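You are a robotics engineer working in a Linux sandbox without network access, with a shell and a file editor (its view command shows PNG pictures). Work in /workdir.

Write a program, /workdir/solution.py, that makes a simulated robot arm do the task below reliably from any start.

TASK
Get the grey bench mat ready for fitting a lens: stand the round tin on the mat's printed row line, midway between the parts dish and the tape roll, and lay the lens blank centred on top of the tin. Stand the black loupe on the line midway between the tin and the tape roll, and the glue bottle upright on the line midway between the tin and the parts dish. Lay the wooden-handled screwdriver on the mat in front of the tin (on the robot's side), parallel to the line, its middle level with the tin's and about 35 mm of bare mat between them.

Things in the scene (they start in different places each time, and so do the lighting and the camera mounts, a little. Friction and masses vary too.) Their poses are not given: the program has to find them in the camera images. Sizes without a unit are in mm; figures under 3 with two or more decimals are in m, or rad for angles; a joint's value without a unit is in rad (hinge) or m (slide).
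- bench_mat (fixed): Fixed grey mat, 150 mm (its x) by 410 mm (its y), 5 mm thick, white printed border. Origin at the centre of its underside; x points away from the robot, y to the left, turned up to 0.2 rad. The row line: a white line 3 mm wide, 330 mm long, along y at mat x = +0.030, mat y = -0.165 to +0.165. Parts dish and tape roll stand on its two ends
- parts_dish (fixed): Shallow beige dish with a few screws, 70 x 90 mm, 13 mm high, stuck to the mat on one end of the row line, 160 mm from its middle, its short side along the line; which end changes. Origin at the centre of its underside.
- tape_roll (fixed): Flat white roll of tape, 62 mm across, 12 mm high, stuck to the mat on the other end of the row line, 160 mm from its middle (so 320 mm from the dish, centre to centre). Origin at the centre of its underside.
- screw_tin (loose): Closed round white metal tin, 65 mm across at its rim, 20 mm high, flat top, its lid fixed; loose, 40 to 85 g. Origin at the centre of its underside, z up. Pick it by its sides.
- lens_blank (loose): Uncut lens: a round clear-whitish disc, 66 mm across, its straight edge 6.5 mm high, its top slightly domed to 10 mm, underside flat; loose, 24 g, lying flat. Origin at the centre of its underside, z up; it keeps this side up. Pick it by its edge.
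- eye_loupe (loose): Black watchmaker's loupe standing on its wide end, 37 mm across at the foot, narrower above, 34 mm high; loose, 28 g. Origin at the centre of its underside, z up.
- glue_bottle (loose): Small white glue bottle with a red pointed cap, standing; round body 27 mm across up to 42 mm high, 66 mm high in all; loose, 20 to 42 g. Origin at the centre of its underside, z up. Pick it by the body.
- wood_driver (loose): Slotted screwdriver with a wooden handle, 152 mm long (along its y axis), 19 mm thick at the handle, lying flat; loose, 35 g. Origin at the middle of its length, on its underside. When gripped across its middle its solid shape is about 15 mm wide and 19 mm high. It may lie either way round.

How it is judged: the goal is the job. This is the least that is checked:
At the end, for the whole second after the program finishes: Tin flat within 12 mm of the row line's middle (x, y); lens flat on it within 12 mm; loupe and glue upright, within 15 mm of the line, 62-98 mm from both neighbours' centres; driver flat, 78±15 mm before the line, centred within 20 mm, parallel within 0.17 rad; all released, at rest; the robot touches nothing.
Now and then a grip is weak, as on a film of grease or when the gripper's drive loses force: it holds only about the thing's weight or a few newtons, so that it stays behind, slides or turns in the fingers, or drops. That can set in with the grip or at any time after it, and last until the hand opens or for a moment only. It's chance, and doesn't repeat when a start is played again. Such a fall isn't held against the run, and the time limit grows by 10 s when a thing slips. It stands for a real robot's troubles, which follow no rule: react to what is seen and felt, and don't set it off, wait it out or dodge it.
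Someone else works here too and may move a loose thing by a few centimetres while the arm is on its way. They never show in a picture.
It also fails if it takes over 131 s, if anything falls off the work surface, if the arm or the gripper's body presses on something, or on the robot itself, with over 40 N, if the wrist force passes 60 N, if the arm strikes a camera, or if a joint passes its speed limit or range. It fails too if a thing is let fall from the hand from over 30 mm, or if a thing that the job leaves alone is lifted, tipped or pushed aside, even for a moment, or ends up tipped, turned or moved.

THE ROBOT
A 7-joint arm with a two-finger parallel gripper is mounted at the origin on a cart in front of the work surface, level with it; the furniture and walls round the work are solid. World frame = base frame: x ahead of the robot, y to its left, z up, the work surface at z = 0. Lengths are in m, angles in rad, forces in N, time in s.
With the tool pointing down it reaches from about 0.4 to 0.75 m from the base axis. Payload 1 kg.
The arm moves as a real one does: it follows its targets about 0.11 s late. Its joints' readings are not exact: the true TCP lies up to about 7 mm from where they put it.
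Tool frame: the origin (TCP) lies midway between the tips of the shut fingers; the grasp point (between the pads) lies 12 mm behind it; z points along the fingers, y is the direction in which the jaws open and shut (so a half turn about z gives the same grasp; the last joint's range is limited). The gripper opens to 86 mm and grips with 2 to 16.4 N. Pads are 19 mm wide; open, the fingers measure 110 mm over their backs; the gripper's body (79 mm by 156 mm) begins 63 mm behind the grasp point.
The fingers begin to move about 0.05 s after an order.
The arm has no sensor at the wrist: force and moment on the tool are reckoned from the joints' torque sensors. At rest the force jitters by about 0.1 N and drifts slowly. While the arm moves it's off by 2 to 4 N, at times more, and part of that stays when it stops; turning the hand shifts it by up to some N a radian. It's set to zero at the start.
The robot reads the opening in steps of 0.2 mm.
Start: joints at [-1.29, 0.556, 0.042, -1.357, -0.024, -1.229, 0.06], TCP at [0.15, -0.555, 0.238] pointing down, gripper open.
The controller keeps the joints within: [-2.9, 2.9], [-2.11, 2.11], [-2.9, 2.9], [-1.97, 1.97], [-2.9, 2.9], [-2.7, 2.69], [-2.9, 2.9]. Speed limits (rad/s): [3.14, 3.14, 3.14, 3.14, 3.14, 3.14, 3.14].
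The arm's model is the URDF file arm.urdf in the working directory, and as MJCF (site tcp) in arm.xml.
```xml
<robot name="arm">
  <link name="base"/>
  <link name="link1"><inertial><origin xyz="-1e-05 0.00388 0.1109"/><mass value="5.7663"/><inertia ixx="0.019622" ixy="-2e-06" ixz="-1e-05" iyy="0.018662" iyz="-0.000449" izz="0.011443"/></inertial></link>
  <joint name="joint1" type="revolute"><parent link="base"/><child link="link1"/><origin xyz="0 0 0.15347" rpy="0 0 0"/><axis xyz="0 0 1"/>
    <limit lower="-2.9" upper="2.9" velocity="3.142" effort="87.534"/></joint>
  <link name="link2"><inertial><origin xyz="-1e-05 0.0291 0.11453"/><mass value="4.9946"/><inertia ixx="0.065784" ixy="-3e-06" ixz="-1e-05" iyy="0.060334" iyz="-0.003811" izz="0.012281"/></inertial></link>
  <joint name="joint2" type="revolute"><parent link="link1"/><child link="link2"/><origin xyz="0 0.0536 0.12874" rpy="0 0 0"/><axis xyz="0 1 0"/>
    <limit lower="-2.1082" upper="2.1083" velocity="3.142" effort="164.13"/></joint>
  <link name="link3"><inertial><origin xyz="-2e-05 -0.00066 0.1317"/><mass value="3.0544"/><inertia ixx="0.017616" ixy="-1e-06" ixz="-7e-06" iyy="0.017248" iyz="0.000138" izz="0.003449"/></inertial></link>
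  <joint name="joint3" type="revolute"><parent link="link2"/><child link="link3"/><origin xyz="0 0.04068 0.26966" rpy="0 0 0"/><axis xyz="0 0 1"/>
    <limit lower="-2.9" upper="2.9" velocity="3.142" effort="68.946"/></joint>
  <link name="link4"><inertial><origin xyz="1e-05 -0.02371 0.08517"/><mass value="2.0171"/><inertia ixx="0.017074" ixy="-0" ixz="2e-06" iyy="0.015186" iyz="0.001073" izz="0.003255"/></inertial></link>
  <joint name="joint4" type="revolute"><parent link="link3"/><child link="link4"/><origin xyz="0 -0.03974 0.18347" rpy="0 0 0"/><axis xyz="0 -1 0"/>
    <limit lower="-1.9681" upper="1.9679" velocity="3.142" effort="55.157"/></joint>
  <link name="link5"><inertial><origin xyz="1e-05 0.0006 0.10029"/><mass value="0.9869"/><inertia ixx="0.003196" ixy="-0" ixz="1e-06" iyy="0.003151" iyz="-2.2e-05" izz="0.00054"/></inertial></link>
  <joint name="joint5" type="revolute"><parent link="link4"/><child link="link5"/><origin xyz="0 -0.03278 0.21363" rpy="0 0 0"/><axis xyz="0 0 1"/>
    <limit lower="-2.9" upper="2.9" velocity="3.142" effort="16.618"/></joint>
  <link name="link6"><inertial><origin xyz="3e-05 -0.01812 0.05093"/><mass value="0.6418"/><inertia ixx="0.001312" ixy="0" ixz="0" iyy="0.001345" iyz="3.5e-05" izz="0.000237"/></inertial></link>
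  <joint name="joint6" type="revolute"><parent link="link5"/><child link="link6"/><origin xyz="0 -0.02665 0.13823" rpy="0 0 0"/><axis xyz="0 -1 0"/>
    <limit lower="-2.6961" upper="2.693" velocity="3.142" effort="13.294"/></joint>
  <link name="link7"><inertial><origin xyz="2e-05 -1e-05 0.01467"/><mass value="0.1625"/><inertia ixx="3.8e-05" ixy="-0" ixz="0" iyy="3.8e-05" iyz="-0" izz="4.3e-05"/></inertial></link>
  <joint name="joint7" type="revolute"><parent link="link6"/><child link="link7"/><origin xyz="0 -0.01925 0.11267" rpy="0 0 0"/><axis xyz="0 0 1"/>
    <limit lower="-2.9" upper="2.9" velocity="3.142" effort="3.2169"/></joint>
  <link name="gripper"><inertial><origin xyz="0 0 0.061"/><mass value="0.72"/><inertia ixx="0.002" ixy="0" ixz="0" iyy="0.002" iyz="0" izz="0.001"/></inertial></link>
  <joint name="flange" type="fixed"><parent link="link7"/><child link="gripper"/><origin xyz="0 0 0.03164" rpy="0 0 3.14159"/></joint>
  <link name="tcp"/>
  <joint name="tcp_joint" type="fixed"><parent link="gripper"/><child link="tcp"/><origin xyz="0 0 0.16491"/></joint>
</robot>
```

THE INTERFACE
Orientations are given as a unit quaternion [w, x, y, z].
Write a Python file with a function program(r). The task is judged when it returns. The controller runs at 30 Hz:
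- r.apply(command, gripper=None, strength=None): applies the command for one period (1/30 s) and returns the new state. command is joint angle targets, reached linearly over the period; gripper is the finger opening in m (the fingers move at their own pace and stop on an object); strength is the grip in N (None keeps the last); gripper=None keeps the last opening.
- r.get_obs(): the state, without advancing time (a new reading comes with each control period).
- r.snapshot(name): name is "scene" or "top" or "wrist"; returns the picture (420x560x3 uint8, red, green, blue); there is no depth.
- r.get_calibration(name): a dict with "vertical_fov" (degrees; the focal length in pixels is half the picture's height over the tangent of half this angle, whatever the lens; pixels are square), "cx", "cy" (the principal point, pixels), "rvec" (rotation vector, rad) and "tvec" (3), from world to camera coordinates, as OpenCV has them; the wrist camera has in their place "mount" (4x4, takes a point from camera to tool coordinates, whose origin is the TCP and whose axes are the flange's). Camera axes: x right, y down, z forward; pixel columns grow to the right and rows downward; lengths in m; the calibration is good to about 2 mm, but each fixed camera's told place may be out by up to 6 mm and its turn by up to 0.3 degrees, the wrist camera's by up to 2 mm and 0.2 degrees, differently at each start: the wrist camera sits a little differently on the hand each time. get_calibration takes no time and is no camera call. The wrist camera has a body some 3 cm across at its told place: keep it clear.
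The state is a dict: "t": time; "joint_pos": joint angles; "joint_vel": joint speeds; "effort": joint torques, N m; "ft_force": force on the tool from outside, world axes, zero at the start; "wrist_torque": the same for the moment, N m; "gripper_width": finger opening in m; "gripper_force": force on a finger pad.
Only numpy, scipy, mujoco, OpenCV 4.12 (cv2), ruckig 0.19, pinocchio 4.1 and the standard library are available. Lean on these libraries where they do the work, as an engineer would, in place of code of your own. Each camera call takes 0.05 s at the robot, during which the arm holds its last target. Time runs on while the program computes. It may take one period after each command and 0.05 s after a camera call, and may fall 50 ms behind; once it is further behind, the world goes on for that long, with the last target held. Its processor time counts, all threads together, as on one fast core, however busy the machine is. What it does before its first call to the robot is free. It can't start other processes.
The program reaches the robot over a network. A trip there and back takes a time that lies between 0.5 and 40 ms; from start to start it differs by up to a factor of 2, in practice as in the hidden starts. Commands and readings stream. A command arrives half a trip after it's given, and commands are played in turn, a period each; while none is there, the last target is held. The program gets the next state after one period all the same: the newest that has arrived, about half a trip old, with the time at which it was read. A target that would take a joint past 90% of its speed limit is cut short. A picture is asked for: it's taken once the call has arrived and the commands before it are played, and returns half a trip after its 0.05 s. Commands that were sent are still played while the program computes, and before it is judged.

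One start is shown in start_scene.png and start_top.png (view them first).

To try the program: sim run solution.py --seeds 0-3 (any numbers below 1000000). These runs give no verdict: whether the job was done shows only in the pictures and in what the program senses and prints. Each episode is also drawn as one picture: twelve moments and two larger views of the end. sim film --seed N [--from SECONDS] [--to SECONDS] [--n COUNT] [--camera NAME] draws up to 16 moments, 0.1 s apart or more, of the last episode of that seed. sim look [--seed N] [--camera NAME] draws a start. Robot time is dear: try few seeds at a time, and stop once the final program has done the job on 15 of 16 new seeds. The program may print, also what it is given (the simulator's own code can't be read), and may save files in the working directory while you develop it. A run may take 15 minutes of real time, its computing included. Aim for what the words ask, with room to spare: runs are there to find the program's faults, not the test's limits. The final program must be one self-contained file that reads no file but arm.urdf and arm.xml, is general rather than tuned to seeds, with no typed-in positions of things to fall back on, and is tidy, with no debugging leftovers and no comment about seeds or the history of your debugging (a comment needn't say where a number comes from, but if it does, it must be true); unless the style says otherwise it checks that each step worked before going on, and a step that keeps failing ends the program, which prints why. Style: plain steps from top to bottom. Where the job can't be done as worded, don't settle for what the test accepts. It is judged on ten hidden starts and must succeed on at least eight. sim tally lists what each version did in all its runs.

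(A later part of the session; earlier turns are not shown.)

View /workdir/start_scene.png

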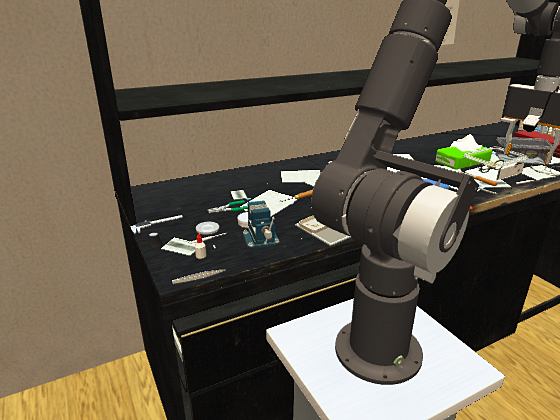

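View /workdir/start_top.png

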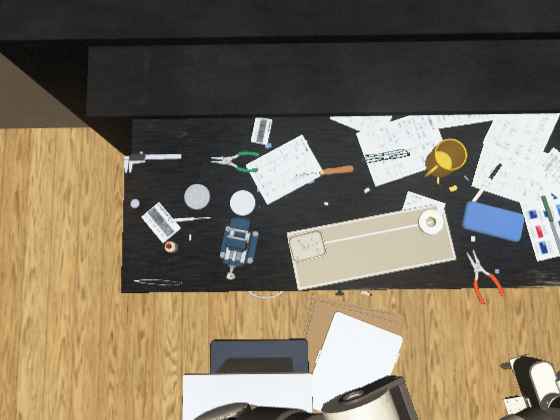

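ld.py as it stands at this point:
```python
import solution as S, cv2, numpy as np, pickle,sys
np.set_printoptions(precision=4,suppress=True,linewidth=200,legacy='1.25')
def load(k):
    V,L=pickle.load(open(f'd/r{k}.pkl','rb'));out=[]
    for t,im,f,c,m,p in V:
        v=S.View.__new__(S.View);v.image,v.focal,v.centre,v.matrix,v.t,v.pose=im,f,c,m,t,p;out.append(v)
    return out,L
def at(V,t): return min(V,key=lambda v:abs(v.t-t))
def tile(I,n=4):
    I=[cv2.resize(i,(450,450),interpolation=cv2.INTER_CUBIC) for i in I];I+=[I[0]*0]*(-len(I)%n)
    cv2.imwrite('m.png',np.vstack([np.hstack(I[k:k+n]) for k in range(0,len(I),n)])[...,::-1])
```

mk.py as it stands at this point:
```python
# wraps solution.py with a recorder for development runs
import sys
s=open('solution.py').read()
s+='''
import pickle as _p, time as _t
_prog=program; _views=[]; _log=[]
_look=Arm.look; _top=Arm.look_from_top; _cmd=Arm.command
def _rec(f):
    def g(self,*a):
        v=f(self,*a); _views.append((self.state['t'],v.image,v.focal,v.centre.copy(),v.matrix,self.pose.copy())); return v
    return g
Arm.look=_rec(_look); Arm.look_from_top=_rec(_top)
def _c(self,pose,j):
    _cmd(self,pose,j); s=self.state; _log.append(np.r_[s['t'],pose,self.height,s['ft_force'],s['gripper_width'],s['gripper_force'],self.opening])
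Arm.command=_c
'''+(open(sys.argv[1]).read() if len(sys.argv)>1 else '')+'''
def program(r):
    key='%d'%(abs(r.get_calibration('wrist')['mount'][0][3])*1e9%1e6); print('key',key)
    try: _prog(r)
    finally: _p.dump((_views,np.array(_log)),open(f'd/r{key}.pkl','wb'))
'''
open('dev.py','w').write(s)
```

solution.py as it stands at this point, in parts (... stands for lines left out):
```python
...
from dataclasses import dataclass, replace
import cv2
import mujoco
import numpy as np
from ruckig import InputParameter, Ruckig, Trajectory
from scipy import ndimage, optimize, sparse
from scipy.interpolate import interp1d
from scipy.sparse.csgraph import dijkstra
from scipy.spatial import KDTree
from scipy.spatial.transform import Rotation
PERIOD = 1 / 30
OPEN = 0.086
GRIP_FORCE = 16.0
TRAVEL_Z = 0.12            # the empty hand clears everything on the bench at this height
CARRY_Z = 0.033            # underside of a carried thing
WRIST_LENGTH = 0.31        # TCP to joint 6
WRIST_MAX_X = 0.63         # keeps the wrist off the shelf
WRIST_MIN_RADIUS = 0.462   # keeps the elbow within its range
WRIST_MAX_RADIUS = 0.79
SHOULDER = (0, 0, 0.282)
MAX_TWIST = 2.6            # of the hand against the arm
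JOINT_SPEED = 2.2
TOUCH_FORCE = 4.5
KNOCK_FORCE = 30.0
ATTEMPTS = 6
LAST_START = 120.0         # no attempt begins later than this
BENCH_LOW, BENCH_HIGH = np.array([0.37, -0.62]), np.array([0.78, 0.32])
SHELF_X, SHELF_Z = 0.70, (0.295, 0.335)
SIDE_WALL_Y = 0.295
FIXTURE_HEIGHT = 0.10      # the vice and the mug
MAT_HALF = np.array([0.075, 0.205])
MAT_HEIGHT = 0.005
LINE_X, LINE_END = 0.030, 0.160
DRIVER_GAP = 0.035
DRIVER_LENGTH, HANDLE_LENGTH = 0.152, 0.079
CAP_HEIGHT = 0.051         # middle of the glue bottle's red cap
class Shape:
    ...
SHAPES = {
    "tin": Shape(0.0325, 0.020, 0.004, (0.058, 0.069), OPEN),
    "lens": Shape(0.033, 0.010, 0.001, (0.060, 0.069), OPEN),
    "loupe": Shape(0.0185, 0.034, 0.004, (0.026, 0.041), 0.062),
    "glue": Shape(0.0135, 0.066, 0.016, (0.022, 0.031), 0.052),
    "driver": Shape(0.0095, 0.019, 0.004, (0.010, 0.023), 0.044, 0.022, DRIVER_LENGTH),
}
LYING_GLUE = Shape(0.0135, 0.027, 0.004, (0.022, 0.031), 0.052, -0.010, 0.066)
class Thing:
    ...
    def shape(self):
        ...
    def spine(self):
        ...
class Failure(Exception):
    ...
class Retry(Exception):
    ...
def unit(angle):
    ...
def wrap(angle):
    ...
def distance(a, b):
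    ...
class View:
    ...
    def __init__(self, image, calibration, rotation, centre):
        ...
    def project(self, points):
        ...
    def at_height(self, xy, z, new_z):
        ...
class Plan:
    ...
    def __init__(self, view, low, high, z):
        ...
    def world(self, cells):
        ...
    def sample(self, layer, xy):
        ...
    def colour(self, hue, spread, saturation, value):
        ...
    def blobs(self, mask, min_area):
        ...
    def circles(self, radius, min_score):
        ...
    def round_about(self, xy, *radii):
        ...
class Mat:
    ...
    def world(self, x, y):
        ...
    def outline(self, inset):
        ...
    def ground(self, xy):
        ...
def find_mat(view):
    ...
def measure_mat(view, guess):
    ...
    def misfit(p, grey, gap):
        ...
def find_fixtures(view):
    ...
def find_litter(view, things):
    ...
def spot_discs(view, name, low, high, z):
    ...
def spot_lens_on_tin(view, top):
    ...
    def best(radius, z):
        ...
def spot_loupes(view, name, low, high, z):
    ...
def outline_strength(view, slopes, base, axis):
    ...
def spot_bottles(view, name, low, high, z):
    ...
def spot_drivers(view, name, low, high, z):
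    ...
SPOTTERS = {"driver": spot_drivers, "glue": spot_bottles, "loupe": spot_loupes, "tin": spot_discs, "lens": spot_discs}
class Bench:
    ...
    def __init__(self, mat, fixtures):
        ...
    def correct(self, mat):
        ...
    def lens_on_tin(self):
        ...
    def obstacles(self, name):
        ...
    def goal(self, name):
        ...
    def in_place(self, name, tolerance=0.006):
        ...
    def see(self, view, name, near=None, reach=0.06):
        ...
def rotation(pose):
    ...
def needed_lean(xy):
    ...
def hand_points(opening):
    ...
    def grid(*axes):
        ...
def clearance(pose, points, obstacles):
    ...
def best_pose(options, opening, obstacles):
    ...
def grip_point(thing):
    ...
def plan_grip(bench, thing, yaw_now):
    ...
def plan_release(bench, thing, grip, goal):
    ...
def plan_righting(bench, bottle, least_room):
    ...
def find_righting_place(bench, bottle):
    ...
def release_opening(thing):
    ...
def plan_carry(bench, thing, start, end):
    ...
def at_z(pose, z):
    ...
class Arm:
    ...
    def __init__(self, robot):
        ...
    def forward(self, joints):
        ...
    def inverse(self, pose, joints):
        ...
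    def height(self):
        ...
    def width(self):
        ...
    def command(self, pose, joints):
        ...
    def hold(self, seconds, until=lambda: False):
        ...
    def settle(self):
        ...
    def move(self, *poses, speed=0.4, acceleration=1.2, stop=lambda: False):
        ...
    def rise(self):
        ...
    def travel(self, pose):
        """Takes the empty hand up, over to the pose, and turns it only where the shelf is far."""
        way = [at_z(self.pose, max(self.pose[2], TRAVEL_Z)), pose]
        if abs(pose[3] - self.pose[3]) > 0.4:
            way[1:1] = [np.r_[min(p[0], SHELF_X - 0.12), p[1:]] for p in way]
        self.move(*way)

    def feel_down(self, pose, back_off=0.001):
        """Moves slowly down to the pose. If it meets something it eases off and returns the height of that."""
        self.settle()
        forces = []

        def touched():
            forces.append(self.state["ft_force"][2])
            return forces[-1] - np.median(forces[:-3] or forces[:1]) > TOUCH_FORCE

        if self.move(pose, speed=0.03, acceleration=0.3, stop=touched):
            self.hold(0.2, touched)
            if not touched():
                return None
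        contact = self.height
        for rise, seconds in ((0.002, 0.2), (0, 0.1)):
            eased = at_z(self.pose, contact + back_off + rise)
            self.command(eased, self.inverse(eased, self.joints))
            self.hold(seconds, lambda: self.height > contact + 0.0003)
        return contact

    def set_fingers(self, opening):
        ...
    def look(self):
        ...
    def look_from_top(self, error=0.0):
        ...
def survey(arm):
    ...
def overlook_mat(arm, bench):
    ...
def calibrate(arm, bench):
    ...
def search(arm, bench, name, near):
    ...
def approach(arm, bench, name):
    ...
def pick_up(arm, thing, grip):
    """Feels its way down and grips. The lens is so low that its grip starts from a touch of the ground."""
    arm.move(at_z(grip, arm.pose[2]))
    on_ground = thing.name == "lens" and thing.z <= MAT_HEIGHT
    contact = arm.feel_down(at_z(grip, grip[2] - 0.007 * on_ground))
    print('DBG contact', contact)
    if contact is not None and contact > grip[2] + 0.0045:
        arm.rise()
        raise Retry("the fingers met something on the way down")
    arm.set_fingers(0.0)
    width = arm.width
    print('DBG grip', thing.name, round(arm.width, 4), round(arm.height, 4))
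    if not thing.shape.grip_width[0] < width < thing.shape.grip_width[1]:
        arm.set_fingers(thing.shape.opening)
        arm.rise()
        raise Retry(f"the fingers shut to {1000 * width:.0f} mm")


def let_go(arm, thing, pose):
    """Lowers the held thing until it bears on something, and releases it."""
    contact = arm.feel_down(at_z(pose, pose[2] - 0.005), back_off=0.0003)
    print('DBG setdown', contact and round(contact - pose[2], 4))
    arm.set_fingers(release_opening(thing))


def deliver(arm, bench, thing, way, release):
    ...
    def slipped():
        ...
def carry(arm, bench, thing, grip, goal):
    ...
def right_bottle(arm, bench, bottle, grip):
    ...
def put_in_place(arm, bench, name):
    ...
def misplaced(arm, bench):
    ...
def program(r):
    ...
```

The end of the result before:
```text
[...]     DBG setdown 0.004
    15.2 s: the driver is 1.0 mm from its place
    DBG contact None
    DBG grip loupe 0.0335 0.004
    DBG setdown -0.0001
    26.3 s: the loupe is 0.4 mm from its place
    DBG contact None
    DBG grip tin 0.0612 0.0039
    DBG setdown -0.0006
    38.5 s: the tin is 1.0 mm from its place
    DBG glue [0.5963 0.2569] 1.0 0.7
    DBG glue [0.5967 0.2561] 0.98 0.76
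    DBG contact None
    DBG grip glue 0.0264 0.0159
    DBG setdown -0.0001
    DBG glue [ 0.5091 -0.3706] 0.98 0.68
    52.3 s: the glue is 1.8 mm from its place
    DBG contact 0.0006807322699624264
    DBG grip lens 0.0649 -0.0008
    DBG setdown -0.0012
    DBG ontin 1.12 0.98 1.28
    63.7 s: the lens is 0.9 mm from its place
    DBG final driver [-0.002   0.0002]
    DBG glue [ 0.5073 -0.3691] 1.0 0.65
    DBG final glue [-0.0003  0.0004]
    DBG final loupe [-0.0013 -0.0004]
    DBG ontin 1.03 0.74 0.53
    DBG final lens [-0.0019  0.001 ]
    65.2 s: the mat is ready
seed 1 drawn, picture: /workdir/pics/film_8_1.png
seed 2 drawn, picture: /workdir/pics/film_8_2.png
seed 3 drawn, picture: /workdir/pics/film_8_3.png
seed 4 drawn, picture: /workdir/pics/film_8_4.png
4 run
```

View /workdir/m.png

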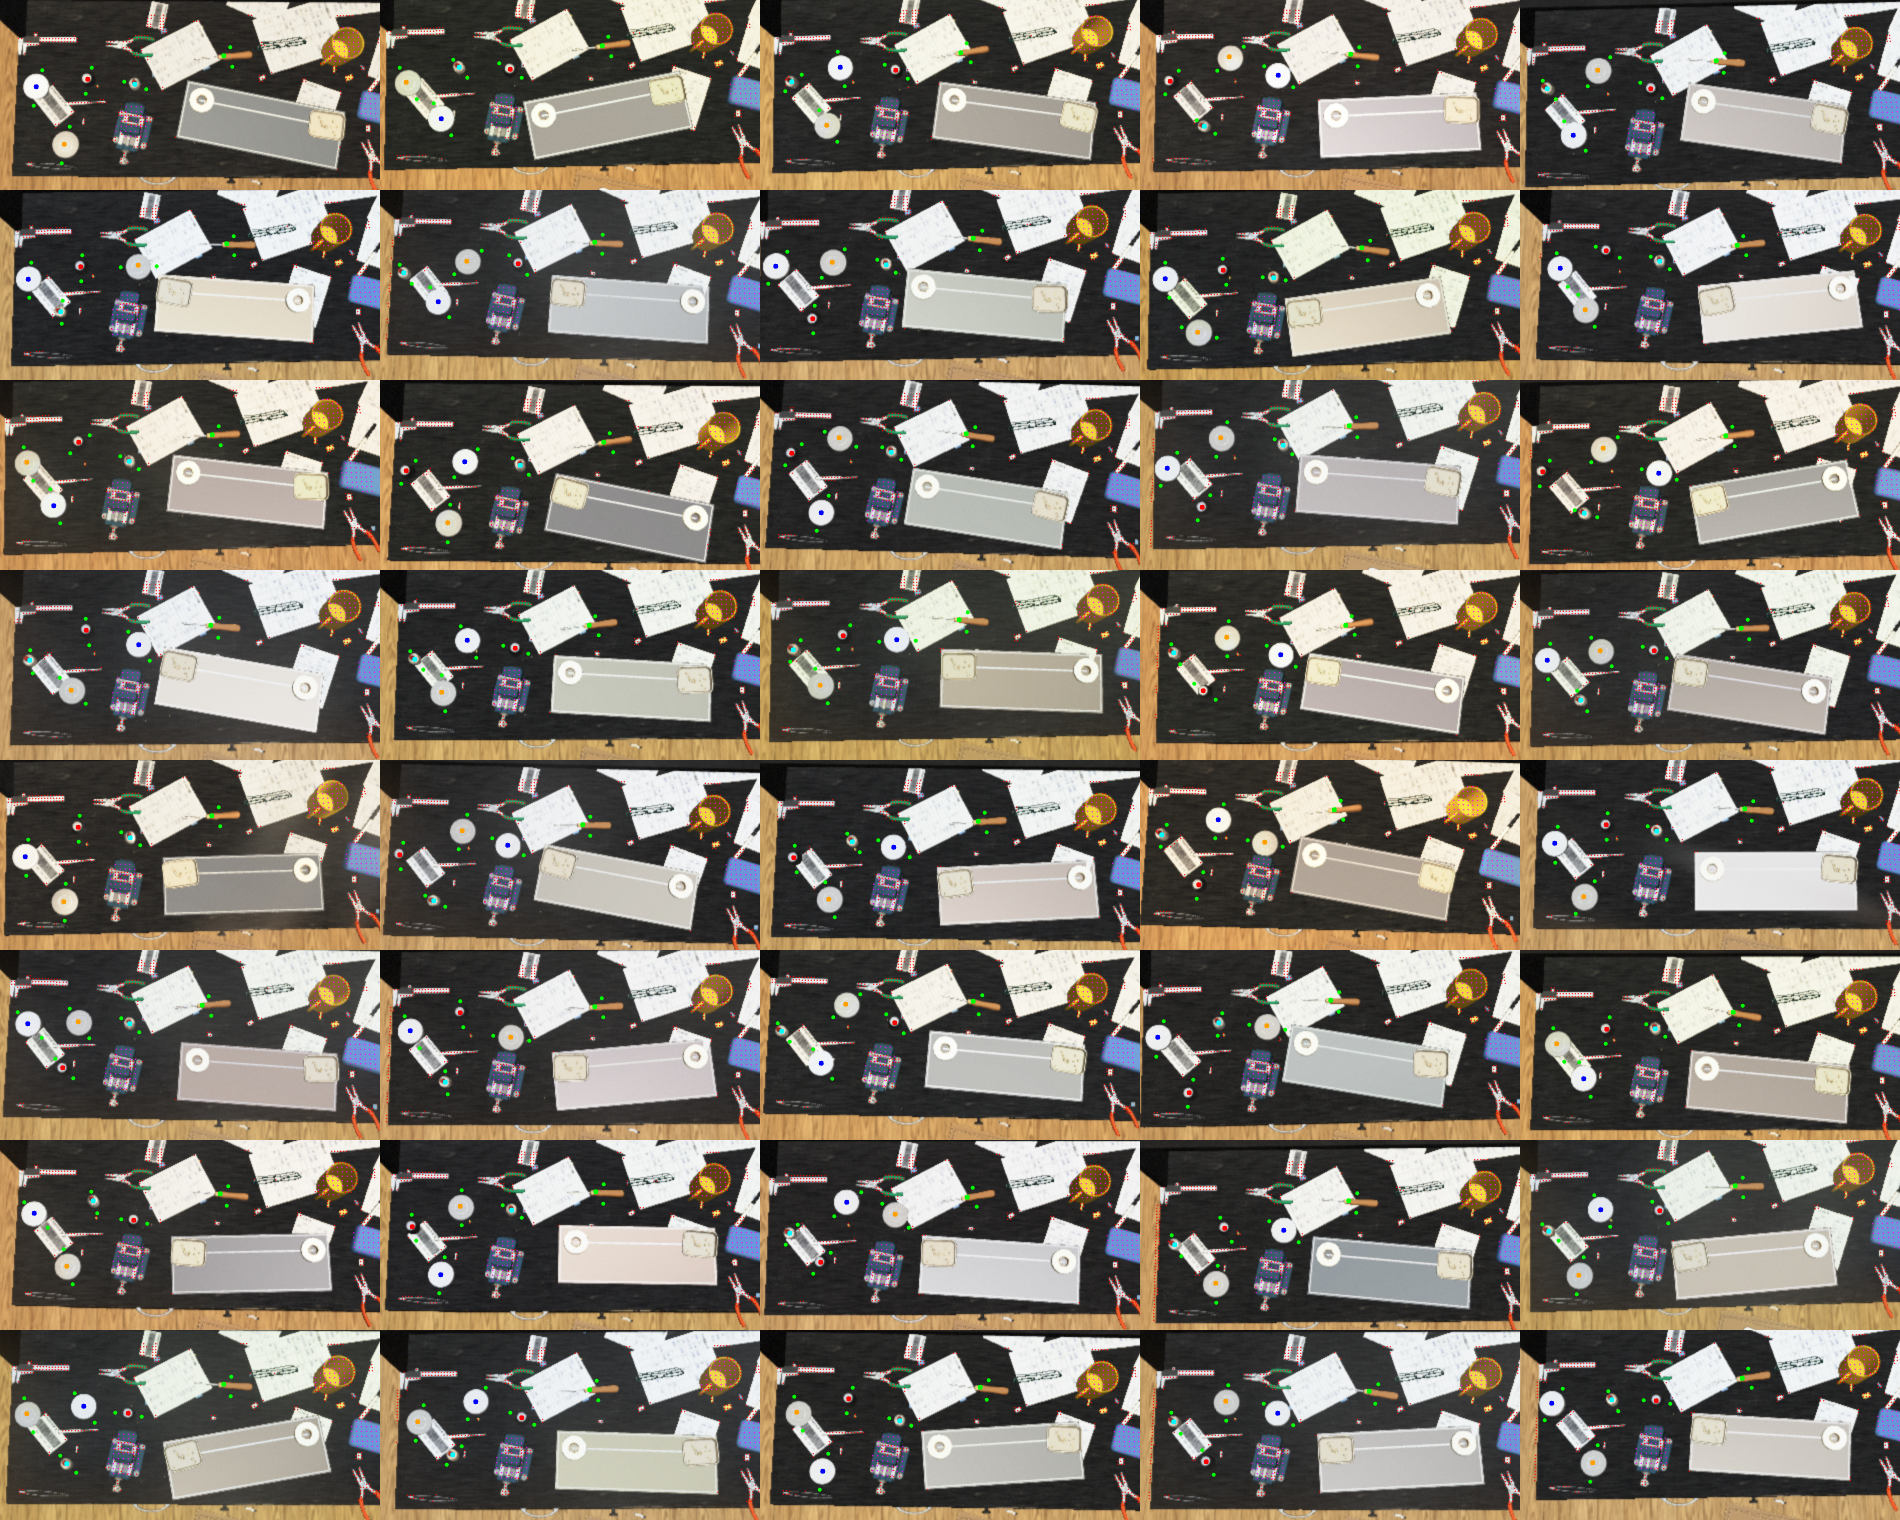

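```bash
cd /workdir; cat > lg.py <<'E'
from ld import *
V,L=load(sys.argv[1]);a,b=map(float,sys.argv[2:4]);st=int(sys.argv[4]) if len(sys.argv)>4 else 1
for r in L[(L[:,0]>a)&(L[:,0]<b)][::st]: print('%.2f xy %.3f %.3f cmd %.1f z %.1f F %.1f %.1f %.1f w %.1f gf %.1f o %.0f'%(r[0],r[1],r[2],r[3]*1e3,r[7]*1e3,*r[8:11],r[11]*1e3,r[12],r[13]*1e3))
E
python3 lg.py 536987 12.9 14.3; echo; python3 lg.py 536987 56.3 58.0; echo;  python3 lg.py 535169 63.0 64.4
```

```text
12.92 xy 0.442 -0.299 cmd 11.4 z 14.9 F -0.2 1.0 2.8 w 13.9 gf 16.0 o 0
12.95 xy 0.442 -0.299 cmd 10.4 z 13.9 F 0.2 1.0 3.4 w 13.9 gf 16.0 o 0
12.98 xy 0.442 -0.299 cmd 9.4 z 13.0 F 2.3 2.4 16.9 w 13.9 gf 16.0 o 0
13.02 xy 0.442 -0.299 cmd 15.3 z 13.0 F 0.1 3.3 11.5 w 13.9 gf 16.0 o 0
13.05 xy 0.442 -0.299 cmd 15.3 z 13.0 F -0.6 3.0 13.0 w 13.9 gf 16.0 o 0
13.08 xy 0.442 -0.299 cmd 15.3 z 13.0 F -0.4 3.5 13.7 w 13.9 gf 16.0 o 0
13.12 xy 0.442 -0.299 cmd 15.3 z 13.0 F 0.3 3.5 12.6 w 13.9 gf 16.0 o 0
13.15 xy 0.442 -0.299 cmd 15.3 z 13.0 F 0.3 3.1 12.9 w 13.9 gf 16.0 o 0
13.18 xy 0.442 -0.299 cmd 15.3 z 13.0 F 0.7 2.7 12.1 w 13.9 gf 16.0 o 0
13.22 xy 0.442 -0.299 cmd 15.3 z 13.0 F 1.0 3.2 12.4 w 13.9 gf 16.0 o 0
13.25 xy 0.442 -0.299 cmd 13.3 z 13.0 F 1.1 2.9 12.3 w 13.9 gf 16.0 o 0
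13.28 xy 0.442 -0.299 cmd 13.3 z 13.0 F 1.1 2.8 12.1 w 13.9 gf 16.0 o 0
13.32 xy 0.442 -0.299 cmd 13.3 z 13.0 F 1.2 3.1 12.5 w 13.9 gf 16.0 o 0
13.35 xy 0.442 -0.299 cmd 13.3 z 13.0 F 1.2 3.2 12.3 w 13.9 gf 16.0 o 0
13.38 xy 0.442 -0.299 cmd 13.3 z 13.0 F 1.1 3.0 12.3 w 13.9 gf 16.0 o 35
13.42 xy 0.442 -0.299 cmd 13.3 z 13.0 F 0.8 2.8 4.7 w 14.0 gf 0.8 o 35
13.45 xy 0.442 -0.299 cmd 13.3 z 11.8 F 1.3 1.4 0.9 w 16.7 gf 0.0 o 35
13.48 xy 0.442 -0.299 cmd 13.3 z 10.5 F 1.2 1.5 -0.6 w 21.3 gf 0.0 o 35
13.52 xy 0.442 -0.299 cmd 13.3 z 10.6 F 0.1 1.7 -0.5 w 26.5 gf 0.0 o 35
13.55 xy 0.442 -0.299 cmd 13.3 z 11.5 F 0.7 1.7 0.1 w 30.8 gf 0.0 o 35
13.58 xy 0.442 -0.299 cmd 13.3 z 12.1 F 1.7 1.7 1.6 w 33.0 gf 0.0 o 35
13.62 xy 0.442 -0.299 cmd 13.3 z 11.6 F 1.5 1.7 1.0 w 34.0 gf 0.0 o 35
13.65 xy 0.442 -0.299 cmd 13.3 z 10.8 F 0.5 3.0 -0.0 w 34.5 gf 0.0 o 35
13.68 xy 0.442 -0.299 cmd 13.3 z 10.7 F -0.0 3.5 -0.5 w 34.8 gf 0.0 o 35
13.72 xy 0.442 -0.299 cmd 13.3 z 11.2 F 0.8 2.4 -0.5 w 34.8 gf 0.0 o 35
13.75 xy 0.442 -0.299 cmd 13.3 z 11.8 F 1.9 0.7 0.3 w 35.0 gf 0.0 o 35
13.78 xy 0.442 -0.299 cmd 13.4 z 11.7 F 0.9 1.2 0.0 w 35.0 gf 0.0 o 35
13.82 xy 0.442 -0.299 cmd 13.8 z 11.1 F 1.7 1.1 -0.3 w 35.0 gf 0.0 o 35
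13.85 xy 0.442 -0.299 cmd 14.9 z 10.8 F 1.5 2.1 -0.2 w 35.0 gf 0.0 o 35
13.88 xy 0.442 -0.299 cmd 17.1 z 11.1 F 0.7 2.2 -0.4 w 35.0 gf 0.0 o 35
13.92 xy 0.442 -0.299 cmd 20.6 z 11.7 F 2.2 1.7 0.2 w 35.0 gf 0.0 o 35
13.95 xy 0.442 -0.299 cmd 25.4 z 12.5 F 1.4 1.3 -0.9 w 35.0 gf 0.0 o 35
13.98 xy 0.442 -0.299 cmd 31.6 z 14.0 F 1.5 1.9 -1.4 w 35.0 gf 0.0 o 35
14.02 xy 0.442 -0.299 cmd 39.1 z 16.8 F 0.5 1.3 -0.0 w 35.0 gf 0.0 o 35
14.05 xy 0.442 -0.299 cmd 47.6 z 21.2 F 0.2 2.0 -1.9 w 35.0 gf 0.0 o 35
14.08 xy 0.442 -0.299 cmd 56.9 z 27.1 F 0.7 1.1 -1.2 w 35.0 gf 0.0 o 35
14.12 xy 0.442 -0.299 cmd 66.5 z 34.3 F 0.9 2.0 -1.2 w 35.0 gf 0.0 o 35
14.15 xy 0.442 -0.299 cmd 76.1 z 42.5 F 1.2 1.5 -1.6 w 35.0 gf 0.0 o 35
14.18 xy 0.442 -0.299 cmd 85.4 z 51.4 F 1.6 2.3 -1.4 w 35.0 gf 0.0 o 35
14.22 xy 0.442 -0.299 cmd 94.0 z 60.8 F 0.7 2.6 -2.0 w 35.0 gf 0.0 o 35
14.25 xy 0.442 -0.299 cmd 101.5 z 70.4 F 1.1 1.8 -1.1 w 35.0 gf 0.0 o 35
14.28 xy 0.442 -0.299 cmd 107.7 z 79.9 F 0.6 0.6 -0.6 w 35.0 gf 0.0 o 35

56.32 xy 0.640 0.129 cmd 9.4 z 12.9 F 1.7 1.1 0.4 w 85.5 gf 0.0 o 86
56.35 xy 0.640 0.129 cmd 8.4 z 11.8 F 1.0 0.7 -0.2 w 85.5 gf 0.0 o 86
56.38 xy 0.640 0.129 cmd 7.4 z 10.8 F 1.4 1.0 0.2 w 85.5 gf 0.0 o 86
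56.42 xy 0.640 0.129 cmd 6.4 z 9.8 F 1.4 0.8 0.1 w 85.5 gf 0.0 o 86
56.45 xy 0.640 0.129 cmd 5.4 z 8.7 F 1.8 1.2 -0.4 w 85.5 gf 0.0 o 86
56.48 xy 0.640 0.129 cmd 4.4 z 7.7 F 1.0 1.4 0.2 w 85.5 gf 0.0 o 86
56.52 xy 0.640 0.129 cmd 3.4 z 6.7 F 1.1 1.7 0.5 w 85.5 gf 0.0 o 86
56.55 xy 0.640 0.129 cmd 2.4 z 5.7 F 0.8 0.6 1.5 w 85.5 gf 0.0 o 86
56.58 xy 0.640 0.129 cmd 1.4 z 4.7 F 1.1 1.3 1.0 w 85.5 gf 0.0 o 86
56.62 xy 0.640 0.129 cmd 0.4 z 3.7 F 1.5 1.1 -0.2 w 85.5 gf 0.0 o 86
56.65 xy 0.640 0.129 cmd -0.6 z 2.7 F 1.0 0.9 0.3 w 85.5 gf 0.0 o 86
56.68 xy 0.640 0.129 cmd -1.6 z 1.7 F 0.8 0.3 -0.6 w 85.5 gf 0.0 o 86
56.72 xy 0.640 0.129 cmd -2.6 z 0.7 F 1.5 0.6 0.5 w 85.5 gf 0.8 o 86
56.75 xy 0.640 0.129 cmd -3.6 z 0.7 F 3.1 1.0 5.4 w 85.5 gf 2.7 o 86
56.78 xy 0.640 0.129 cmd 3.7 z 0.6 F -0.3 0.7 8.3 w 85.5 gf 3.7 o 86
56.82 xy 0.640 0.129 cmd 3.7 z 0.6 F -1.1 0.9 11.5 w 85.5 gf 5.5 o 86
56.85 xy 0.640 0.129 cmd 3.7 z 0.6 F -0.7 0.6 9.0 w 85.5 gf 4.4 o 86
56.88 xy 0.640 0.129 cmd 3.7 z 0.6 F -0.2 0.8 9.8 w 85.5 gf 4.8 o 86
56.92 xy 0.640 0.129 cmd 3.7 z 0.6 F 0.5 0.9 9.0 w 85.5 gf 4.4 o 86
56.95 xy 0.640 0.129 cmd 3.7 z 0.6 F 0.8 1.1 8.2 w 85.5 gf 4.0 o 86
56.98 xy 0.640 0.129 cmd 3.7 z 0.6 F 1.2 1.2 8.7 w 85.5 gf 4.2 o 86
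57.02 xy 0.640 0.129 cmd 1.7 z 0.6 F 1.3 1.1 8.0 w 85.5 gf 3.9 o 86
57.05 xy 0.640 0.129 cmd 1.7 z 0.6 F 1.2 1.2 8.5 w 85.5 gf 4.0 o 86
57.08 xy 0.640 0.129 cmd 1.7 z 0.6 F 0.9 1.4 8.7 w 85.5 gf 4.0 o 86
57.12 xy 0.640 0.129 cmd 1.7 z 0.6 F 1.1 1.5 8.5 w 85.5 gf 3.9 o 86
57.15 xy 0.640 0.129 cmd 1.7 z 0.6 F 1.0 1.5 8.8 w 85.5 gf 4.0 o 0
57.18 xy 0.640 0.129 cmd 1.7 z 0.6 F 0.7 1.1 7.7 w 85.3 gf 3.2 o 0
57.22 xy 0.640 0.129 cmd 1.7 z 0.4 F -1.6 1.7 9.7 w 82.6 gf 4.5 o 0
57.25 xy 0.640 0.129 cmd 1.7 z 0.0 F -4.2 1.8 10.7 w 78.2 gf 5.4 o 0
57.28 xy 0.640 0.129 cmd 1.7 z -0.3 F -7.9 3.3 14.0 w 73.0 gf 6.5 o 0
57.32 xy 0.640 0.129 cmd 1.7 z -0.7 F -10.1 2.3 15.8 w 67.4 gf 7.9 o 0
57.35 xy 0.640 0.129 cmd 1.7 z -0.8 F -10.2 2.6 13.7 w 64.9 gf 16.4 o 0
57.38 xy 0.640 0.129 cmd 1.7 z -0.8 F -10.5 3.0 18.7 w 64.9 gf 17.6 o 0
57.42 xy 0.640 0.129 cmd 1.7 z -0.8 F -10.3 4.2 17.2 w 64.9 gf 17.5 o 0
57.45 xy 0.640 0.129 cmd 1.7 z -0.8 F -10.4 4.2 17.4 w 64.9 gf 17.4 o 0
57.48 xy 0.640 0.129 cmd 1.7 z -0.8 F -10.4 3.9 17.3 w 64.9 gf 17.6 o 0
57.52 xy 0.640 0.129 cmd 2.0 z -0.8 F -10.4 3.7 17.3 w 64.9 gf 17.5 o 0
57.55 xy 0.640 0.129 cmd 2.7 z -0.8 F -10.6 4.0 17.4 w 64.9 gf 17.5 o 0
57.58 xy 0.640 0.129 cmd 4.2 z -0.8 F -10.3 4.3 17.1 w 64.9 gf 17.4 o 0
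57.62 xy 0.640 0.129 cmd 6.5 z -0.8 F -9.9 4.1 16.9 w 64.9 gf 17.3 o 0
57.65 xy 0.640 0.129 cmd 9.7 z -0.8 F -9.0 3.7 14.9 w 64.9 gf 17.1 o 0
57.68 xy 0.640 0.129 cmd 13.6 z -0.7 F -7.7 3.8 10.0 w 64.7 gf 16.4 o 0
57.72 xy 0.640 0.129 cmd 17.8 z -0.4 F -4.3 2.6 1.3 w 64.7 gf 16.1 o 0
57.75 xy 0.640 0.129 cmd 22.3 z 1.2 F 4.0 1.7 -1.9 w 64.6 gf 16.0 o 0
57.78 xy 0.640 0.129 cmd 26.7 z 4.2 F 3.9 2.8 -1.5 w 64.6 gf 16.0 o 0
57.82 xy 0.640 0.129 cmd 30.8 z 8.2 F 0.6 -0.2 -1.6 w 64.6 gf 16.0 o 0
57.85 xy 0.640 0.129 cmd 34.4 z 12.6 F -0.9 0.1 -0.8 w 64.6 gf 16.0 o 0
57.88 xy 0.640 0.129 cmd 37.3 z 17.6 F 1.6 0.8 -2.3 w 64.6 gf 16.0 o 0
57.92 xy 0.640 0.129 cmd 39.2 z 23.2 F 0.8 0.7 -1.1 w 64.6 gf 16.0 o 0
57.95 xy 0.640 0.129 cmd 40.3 z 28.7 F 0.5 2.5 -0.1 w 64.6 gf 16.0 o 0
57.98 xy 0.640 0.129 cmd 40.8 z 33.3 F 1.9 2.6 -1.1 w 64.6 gf 16.0 o 0

63.01 xy 0.492 -0.309 cmd 32.4 z 39.5 F -0.1 0.8 0.4 w 64.4 gf 16.0 o 0
63.04 xy 0.492 -0.309 cmd 31.4 z 38.9 F 0.7 0.2 0.9 w 64.4 gf 16.0 o 0
63.08 xy 0.492 -0.309 cmd 30.4 z 37.8 F -0.3 0.8 1.1 w 64.4 gf 16.0 o 0
63.11 xy 0.492 -0.309 cmd 29.4 z 36.3 F 0.2 0.0 0.3 w 64.4 gf 16.0 o 0
63.14 xy 0.492 -0.309 cmd 28.4 z 34.6 F -0.3 -0.7 -0.2 w 64.4 gf 16.0 o 0
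63.17 xy 0.492 -0.309 cmd 27.4 z 33.0 F 0.3 0.5 -1.2 w 64.4 gf 16.0 o 0
63.21 xy 0.492 -0.309 cmd 26.4 z 31.5 F 0.3 -0.0 0.7 w 64.4 gf 16.0 o 0
63.24 xy 0.492 -0.309 cmd 25.4 z 30.2 F 0.5 -0.3 0.9 w 64.4 gf 16.0 o 0
63.27 xy 0.492 -0.309 cmd 24.4 z 28.9 F 0.1 0.0 0.6 w 64.4 gf 16.0 o 0
63.31 xy 0.492 -0.309 cmd 23.4 z 27.7 F 2.4 0.2 -0.8 w 64.7 gf 6.7 o 0
63.34 xy 0.492 -0.309 cmd 22.5 z 26.5 F 1.0 -0.3 0.1 w 64.9 gf 2.9 o 0
63.38 xy 0.492 -0.309 cmd 21.8 z 25.3 F 1.0 -1.3 -0.8 w 64.9 gf 2.3 o 0
63.41 xy 0.492 -0.309 cmd 21.3 z 24.3 F 1.1 -0.7 0.8 w 64.9 gf 2.2 o 0
63.44 xy 0.492 -0.309 cmd 21.1 z 23.3 F 0.7 -0.7 1.2 w 64.9 gf 2.1 o 0
63.48 xy 0.492 -0.309 cmd 21.0 z 22.5 F 0.0 -0.7 1.9 w 64.9 gf 2.1 o 0
63.51 xy 0.492 -0.309 cmd 21.0 z 22.4 F 0.8 -0.9 4.0 w 64.4 gf 16.0 o 0
63.54 xy 0.492 -0.309 cmd 21.0 z 22.4 F 0.6 -0.8 5.0 w 64.4 gf 16.0 o 0
63.58 xy 0.492 -0.309 cmd 24.7 z 22.3 F 0.3 -0.7 5.9 w 64.4 gf 16.0 o 0
63.61 xy 0.492 -0.309 cmd 24.7 z 22.3 F 0.5 -1.0 5.6 w 64.4 gf 16.0 o 0
63.64 xy 0.492 -0.309 cmd 24.7 z 22.4 F 0.5 -1.0 5.7 w 64.4 gf 16.0 o 0
63.67 xy 0.492 -0.309 cmd 24.7 z 22.4 F 0.6 -1.3 5.2 w 64.4 gf 16.0 o 0
63.71 xy 0.492 -0.309 cmd 24.7 z 22.4 F 0.9 -1.6 5.0 w 64.4 gf 16.0 o 0
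63.74 xy 0.492 -0.309 cmd 24.7 z 22.4 F 1.4 -1.7 4.5 w 64.4 gf 16.0 o 0
63.77 xy 0.492 -0.309 cmd 24.7 z 22.3 F 1.7 -1.5 4.6 w 64.4 gf 16.0 o 0
63.81 xy 0.492 -0.309 cmd 22.7 z 22.3 F 1.7 -1.7 4.3 w 64.4 gf 16.0 o 0
63.84 xy 0.492 -0.309 cmd 22.7 z 22.4 F 1.6 -1.4 4.2 w 64.4 gf 16.0 o 0
63.88 xy 0.492 -0.309 cmd 22.7 z 22.4 F 1.5 -1.5 4.2 w 64.4 gf 16.0 o 0
63.91 xy 0.492 -0.309 cmd 22.7 z 22.4 F 1.5 -1.5 4.2 w 64.4 gf 16.0 o 0
63.94 xy 0.492 -0.309 cmd 22.7 z 22.4 F 1.5 -1.4 4.1 w 64.4 gf 16.0 o 82
63.98 xy 0.492 -0.309 cmd 22.7 z 22.4 F 1.4 -1.4 4.0 w 64.7 gf 2.8 o 82
64.01 xy 0.492 -0.309 cmd 22.7 z 22.0 F 1.4 -0.7 0.6 w 67.4 gf 0.0 o 82
64.04 xy 0.492 -0.309 cmd 22.7 z 21.2 F 0.4 -0.7 -0.2 w 71.8 gf 0.0 o 82
64.08 xy 0.492 -0.309 cmd 22.7 z 20.8 F -0.3 0.5 0.1 w 76.6 gf 0.0 o 82
64.11 xy 0.492 -0.309 cmd 22.7 z 21.0 F -0.3 0.2 -0.3 w 79.3 gf 0.0 o 82
64.14 xy 0.492 -0.309 cmd 22.7 z 21.4 F 0.1 0.2 0.6 w 80.6 gf 0.0 o 82
64.17 xy 0.492 -0.309 cmd 22.7 z 21.5 F 0.4 -0.5 0.2 w 81.3 gf 0.0 o 82
64.21 xy 0.492 -0.309 cmd 22.7 z 21.3 F -0.1 -0.3 0.3 w 81.6 gf 0.0 o 82
64.24 xy 0.492 -0.309 cmd 22.7 z 21.0 F 0.0 -0.6 -0.1 w 81.8 gf 0.0 o 82
64.28 xy 0.492 -0.309 cmd 22.7 z 20.9 F 0.3 -0.6 -0.1 w 82.0 gf 0.0 o 82
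64.31 xy 0.492 -0.309 cmd 23.1 z 21.2 F 0.7 0.6 -0.2 w 82.0 gf 0.0 o 82
64.34 xy 0.492 -0.309 cmd 24.3 z 21.5 F 0.5 0.5 -0.4 w 82.0 gf 0.0 o 82
64.38 xy 0.492 -0.309 cmd 26.4 z 21.4 F 1.1 -0.0 -0.0 w 82.0 gf 0.0 o 82
```

```bash
cd /workdir; python3 - <<'E'
s=open('solution.py').read()
def rep(a,b):
    global s
    assert s.count(a)==1,(s.count(a),a)
    s=s.replace(a,b)
rep("def feel_down(self, pose, back_off=0.001):","def feel_down(self, pose):")
rep('''        for rise, seconds in ((0.002, 0.2), (0, 0.1)):
            eased = at_z(self.pose, contact + back_off + rise)
            self.command(eased, self.inverse(eased, self.joints))
            self.hold(seconds, lambda: self.height > contact + 0.0003)
''','''        eased = at_z(self.pose, contact + 0.002)
        self.command(eased, self.inverse(eased, self.joints))
        self.hold(0.1)
''')
rep(", back_off=0.0003)",")")
rep('''        raise Retry("the fingers met something on the way down")
''','''        raise Retry("the fingers met something on the way down")
    if contact is not None:
        # The joints stick, so a short step back would leave the fingertips pressing.
        arm.move(at_z(grip, contact + 0.008))
        arm.hold(0.5, lambda: arm.height > contact + 0.002)
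        arm.move(at_z(grip, contact + 0.0012), speed=0.03)
        arm.settle()
''')
open('solution.py','w').write(s)
E
cat > inj.py <<'E'
_PLAN={'536289':[('glue',1.9)],'535169':[('driver',1.3),('tin',1.8),('lens',2.4)],'535322':[('loupe',2.2),('glue',2.9)],'536987':[('glue',1.3),('lens',.3)]}
_st=dict(t0=None,n=0,w=0)
_del=deliver
def deliver(arm,bench,thing,way,release):
    key='%d'%(abs(arm.robot.get_calibration('wrist')['mount'][0][3])*1e9%1e6)
    for p in _PLAN.get(key,[]):
        if p[0]==thing.name:
            _PLAN[key].remove(p); _st.update(t0=arm.state['t']+p[1],n=0,w=arm.width); break
    _del(arm,bench,thing,way,release)
_c2=Arm.command
def _c3(self,pose,j):
    if _st['t0'] and self.state['t']>_st['t0']:
        _st['n']+=1;o=self.opening
        if _st['n']<=4: self.opening=_st['w']+.005
        _c2(self,pose,j);self.opening=o
        self.state=dict(self.state,gripper_width=min(self.width,_st['w']))
        if _st['n']>9:_st['t0']=None
    else:_c2(self,pose,j)
Arm.command=_c3
E
python3 mk.py inj.py; sim run dev.py --seeds 1-4 > r.txt 2>&1; grep -vE 'DBG (disc|mat|carry|driver|loupe|final|calib|contact None)' r.txt | cut -c1-250
```

```text
seed 1: ran (71.01 s, 0.68 s of it while the program computed)
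  peaks (forces smoothed over 0.04 s; joint_speed as a share of its limit): {'wrist_N': 16.39, 'joint_speed': 0.6}
  printed:
    key 536289
    DBG glue [0.6018 0.1357] 1.0 0.77
    DBG pose [ 0.649 -0.258  0.004 -1.465 -0.062 -0.   ] 0.0185
    DBG pose [ 4.300e-01 -2.750e-01  9.000e-03 -1.394e+00 -1.000e-03  7.000e-03] 0.0663
    DBG grip driver 0.0142 0.0041
    DBG setdown 0.0009
    15.1 s: the driver is 1.6 mm from its place
    DBG pose [ 0.59  -0.002  0.004 -0.64   0.12  -0.09 ] 0.0235
    DBG pose [ 0.487 -0.161  0.009 -0.64   0.12  -0.09 ] 0.0201
    DBG grip loupe 0.0336 0.0039
    DBG setdown 0.0004
    25.3 s: the loupe is 1.7 mm from its place
    DBG pose [ 0.598  0.126  0.016 -0.8    0.     0.   ] 0.0184
    DBG glue [0.6048 0.1271] 1.0 0.5
    DBG glue [0.6049 0.127 ] 0.97 0.5
    DBG pose [ 0.516 -0.318  0.021 -1.28   0.    -0.   ] 0.0187
    DBG grip glue 0.0264 0.0159
    33.0 s: the glue slipped
    DBG glue [ 0.5584 -0.1196] 0.92 0.66
    34.7 s: the glue is 203.4 mm from its place
    DBG pose [ 0.558 -0.12   0.016 -1.12   0.    -0.   ] 0.0238
    DBG glue [ 0.5588 -0.1207] 0.99 0.67
    DBG glue [ 0.559  -0.1206] 0.95 0.58
    DBG pose [ 0.516 -0.318  0.021 -1.28   0.    -0.   ] 0.0187
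    DBG grip glue 0.0264 0.016
    DBG setdown -0.0016
    DBG glue [ 0.5187 -0.3191] 0.89 0.61
    44.8 s: the glue is 3.2 mm from its place
    DBG pose [ 0.469  0.17   0.004 -0.96   0.     0.   ] 0.0348
    DBG pose [ 0.502 -0.24   0.009 -0.8    0.    -0.   ] 0.0157
    DBG grip tin 0.0612 0.004
    DBG setdown -0.0004
    56.4 s: the tin is 1.9 mm from its place
    DBG pose [ 0.563  0.258  0.001 -0.8    0.     0.   ] 0.0532
    DBG pose [ 0.503 -0.239  0.026 -0.8    0.    -0.   ] 0.03
    DBG contact -0.0003253490427714322
    DBG grip lens 0.0646 0.0019
    DBG setdown 0.0012
    DBG ontin 1.05 0.93 1.2
    68.3 s: the lens is 1.7 mm from its place
    DBG glue [ 0.5145 -0.3198] 0.95 0.66
    DBG ontin 1.04 0.64 0.57
    69.6 s: the mat is ready
seed 2: ran (90.42 s, 0.78 s of it while the program computed)
  peaks (forces smoothed over 0.04 s; joint_speed as a share of its limit): {'wrist_N': 18.79, 'joint_speed': 0.67}; upsets: ['screw_tin was moved 19 mm at 23.6 s']
  printed:
    key 535169
    DBG glue [0.5911 0.27  ] 1.0 0.94
    DBG pose [ 0.644 -0.195  0.004 -1.406 -0.047 -0.   ] 0.0205
    DBG pose [ 4.130e-01 -3.190e-01  9.000e-03 -1.739e+00  1.000e-03  6.000e-03] 0.0663
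    DBG grip driver 0.014 0.004
    10.9 s: the driver slipped
    13.0 s: the driver is 152.0 mm from its place
    DBG pose [ 0.547 -0.241  0.009 -1.568  0.    -0.   ] 0.0486
    DBG pose [ 0.413 -0.319  0.009 -1.739 -0.    -0.   ] 0.066
    DBG grip driver 0.0139 0.009
    DBG setdown -0.0041
    22.2 s: the driver is 0.7 mm from its place
    DBG pose [ 0.601 -0.003  0.004 -0.8    0.105 -0.108] 0.0182
    DBG pose [ 0.505 -0.231  0.009 -0.96   0.086 -0.123] 0.0193
    DBG grip loupe 0.0338 0.0039
    DBG setdown 0.0001
    33.1 s: the loupe is 0.6 mm from its place
    DBG pose [ 0.611  0.141  0.004 -1.44   0.     0.   ] 0.025
    DBG moved tin
    DBG pose [ 0.632  0.131  0.004 -1.6   -0.008  0.   ] 0.0242
    DBG pose [ 0.492 -0.31   0.009 -1.12   0.    -0.   ] 0.0188
    DBG grip tin 0.061 0.004
    41.0 s: the tin slipped
    43.0 s: the tin is 235.6 mm from its place
    DBG pose [ 0.602 -0.101  0.004 -1.6    0.    -0.   ] 0.0197
    DBG pose [ 0.492 -0.31   0.009 -1.12   0.    -0.   ] 0.0188
    DBG grip tin 0.0608 0.0039
    DBG setdown -0.0
    52.6 s: the tin is 0.4 mm from its place
    DBG pose [ 0.578  0.267  0.016 -1.12   0.     0.   ] 0.0342
    DBG glue [0.5835 0.264 ] 1.0 0.84
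    DBG glue [0.5834 0.2632] 0.99 0.72
    DBG pose [ 0.479 -0.389  0.021 -1.6   -0.    -0.   ] 0.0182
    DBG grip glue 0.0262 0.0159
    DBG setdown -0.0001
    DBG glue [ 0.4792 -0.3899] 0.93 0.68
    66.2 s: the glue is 1.3 mm from its place
    DBG pose [ 4.62e-01  1.78e-01  1.00e-03 -1.12e+00  0.00e+00  0.00e+00] 0.0276
    DBG pose [ 0.492 -0.31   0.026 -1.12   0.    -0.   ] 0.03
    DBG contact 0.00027577813233480974
    DBG grip lens 0.0642 0.002
    75.0 s: the lens slipped
    76.9 s: the lens is 215.1 mm from its place
    DBG pose [ 5.98e-01 -1.23e-01  1.00e-03 -2.24e+00  0.00e+00 -0.00e+00] 0.025
    DBG pose [ 0.492 -0.31   0.026 -2.24  -0.    -0.   ] 0.03
    DBG contact -0.0005112755333022733
    DBG grip lens 0.0646 0.0011
    DBG setdown -0.0003
    DBG ontin 1.13 0.69 1.27
    87.2 s: the lens is 1.7 mm from its place
    DBG glue [ 0.4756 -0.3911] 0.82 0.65
    DBG ontin 1.02 0.77 0.77
    89.0 s: the mat is ready
seed 3: ran (97.75 s, 0.76 s of it while the program computed)
  peaks (forces smoothed over 0.04 s; joint_speed as a share of its limit): {'wrist_N': 13.88, 'joint_speed': 0.63}; upsets: ['screw_tin was moved 25 mm at 5.4 s']
  printed:
    key 535322
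    DBG glue [0.4653 0.182 ] 1.0 1.0
    DBG pose [ 0.637 -0.21   0.004 -1.662 -0.023 -0.   ] 0.0227
    DBG pose [ 0.411 -0.332  0.009 -1.541  0.    -0.003] 0.0659
    DBG grip driver 0.014 0.0039
    DBG setdown 0.0006
    15.2 s: the driver is 1.0 mm from its place
    DBG pose [ 0.586 -0.001  0.004  0.16   0.148  0.024] 0.0188
    DBG moved tin
    DBG pose [0.577 0.016 0.004 0.16  0.148 0.024] 0.0222
    DBG pose [ 0.487 -0.308  0.009  0.16   0.148  0.024] 0.0502
    DBG grip tin 0.061 0.004
    DBG setdown 0.0001
    26.8 s: the tin is 0.4 mm from its place
    DBG pose [0.458 0.187 0.016 0.16  0.    0.   ] 0.0443
    DBG glue [0.4636 0.1824] 1.0 0.72
    DBG glue [0.4629 0.1825] 0.97 0.67
    DBG pose [ 0.489 -0.388  0.021  1.6   -0.     0.   ] 0.0212
    DBG grip glue 0.0264 0.0159
    36.2 s: the glue slipped
    DBG glue [ 0.55   -0.1863] 0.67 0.69
    37.9 s: the glue is 210.3 mm from its place
    DBG pose [ 0.55  -0.186  0.016  1.92   0.     0.   ] 0.0199
    DBG glue [ 0.5511 -0.1877] 0.62 0.6
    DBG glue [ 0.5518 -0.1884] 0.55 0.68
    DBG moved glue
    DBG pose [ 0.535 -0.187  0.004 -0.662  0.    -0.   ] 0.0301
    DBG glue [ 0.5512 -0.1849] 0.59 0.7
    DBG moved glue
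    DBG pose [ 0.518 -0.168  0.009 -0.342  0.    -0.   ] 0.0052
    DBG glue [ 0.552  -0.1854] 0.66 0.65
    DBG moved glue
    DBG pose [ 0.551 -0.185  0.016 -0.32   0.    -0.   ] 0.037
    DBG glue [ 0.5508 -0.186 ] 0.64 0.64
    DBG glue [ 0.5508 -0.1853] 0.59 0.68
    DBG pose [ 0.489 -0.388  0.021 -1.44   0.    -0.   ] 0.019
    DBG grip glue 0.0274 0.0159
    DBG setdown -0.0007
    DBG glue [ 0.4839 -0.3752] 0.9 0.7
    53.5 s: the glue is 13.7 mm from its place
    DBG pose [ 0.484 -0.375  0.021 -1.44   0.    -0.   ] 0.0238
    DBG glue [ 0.4836 -0.3753] 0.87 0.7
    DBG glue [ 0.4839 -0.3752] 0.88 0.6
    DBG pose [ 0.489 -0.388  0.021 -1.44   0.    -0.   ] 0.019
    DBG grip glue 0.0264 0.0209
    DBG setdown -0.0002
    DBG glue [ 0.4906 -0.3882] 0.87 0.65
    62.4 s: the glue is 1.3 mm from its place
    DBG pose [ 0.575  0.275  0.004 -2.08   0.     0.   ] 0.0369
    DBG pose [ 0.485 -0.228  0.009 -2.08  -0.    -0.   ] 0.0261
    DBG grip loupe 0.0331 0.0039
    70.9 s: the loupe slipped
    72.6 s: the loupe is 202.1 mm from its place
    DBG pose [ 0.594 -0.058  0.004 -0.8    0.    -0.   ] 0.0221
    DBG pose [ 0.485 -0.228  0.009 -0.8    0.    -0.   ] 0.0186
    DBG grip loupe 0.0336 0.0039
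    DBG setdown 0.0001
    82.8 s: the loupe is 1.6 mm from its place
    DBG pose [ 6.37e-01  1.23e-01  1.00e-03 -1.76e+00 -2.30e-02  0.00e+00] 0.0231
    DBG pose [ 4.87e-01 -3.08e-01  2.60e-02 -1.76e+00 -1.00e-03 -4.00e-03] 0.0298
    DBG contact 0.0005737831009088824
    DBG grip lens 0.0642 0.0022
    DBG setdown 0.0021
    DBG ontin 1.08 0.96 1.35
    94.7 s: the lens is 1.5 mm from its place
    DBG glue [ 0.488  -0.3878] 0.96 0.67
    DBG ontin 1.03 0.83 0.63
    96.4 s: the mat is ready
seed 4: ran (48.62 s, 0.47 s of it while the program computed)
  peaks (forces smoothed over 0.04 s; joint_speed as a share of its limit): {'wrist_N': 14.06, 'joint_speed': 0.52}
  printed:
    key 536987
    DBG glue [0.5939 0.264 ] 1.0 0.87
    DBG pose [ 0.649 -0.191  0.004 -1.662 -0.062 -0.   ] 0.0185
    DBG pose [ 4.420e-01 -2.990e-01  9.000e-03 -1.742e+00 -1.000e-03 -6.000e-03] 0.0658
    DBG grip driver 0.0142 0.004
    DBG setdown 0.0008
    15.0 s: the driver is 0.7 mm from its place
    DBG pose [ 0.583 -0.004  0.004 -0.48   0.133 -0.069] 0.0233
    DBG pose [ 0.535 -0.212  0.009 -0.96   0.086 -0.123] 0.0192
    DBG grip loupe 0.0335 0.004
    DBG setdown -0.0002
    25.8 s: the loupe is 0.4 mm from its place
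    DBG pose [ 0.472  0.191  0.004 -0.96   0.     0.   ] 0.0474
    DBG pose [ 0.521 -0.291  0.009 -0.96   0.    -0.   ] 0.0229
    DBG grip tin 0.0612 0.004
    DBG setdown -0.0006
    37.8 s: the tin is 0.2 mm from its place
    DBG pose [ 0.593  0.258  0.016 -0.96   0.     0.   ] 0.025
    DBG glue [0.5963 0.2569] 1.0 0.71
    DBG glue [0.5969 0.2556] 0.99 0.71
    DBG pose [ 0.508 -0.37   0.021 -1.6   -0.    -0.   ] 0.0182
    DBG grip glue 0.0264 0.016
    45.6 s: the glue slipped
    DBG glue [0.6009 0.0568] 0.32 1.0
    47.3 s: the glue is 459.6 mm from its place
    DBG pose [ 0.591  0.092  0.004 -1.382  0.     0.   ] -0.006
    47.3 s: stopped: there is no room for the hand at [0.591 0.092]
seed 1 drawn, picture: /workdir/pics/film_12_1.png
seed 2 drawn, picture: /workdir/pics/film_12_2.png
seed 3 drawn, picture: /workdir/pics/film_12_3.png
seed 4 drawn, picture: /workdir/pics/film_12_4.png
4 run
```

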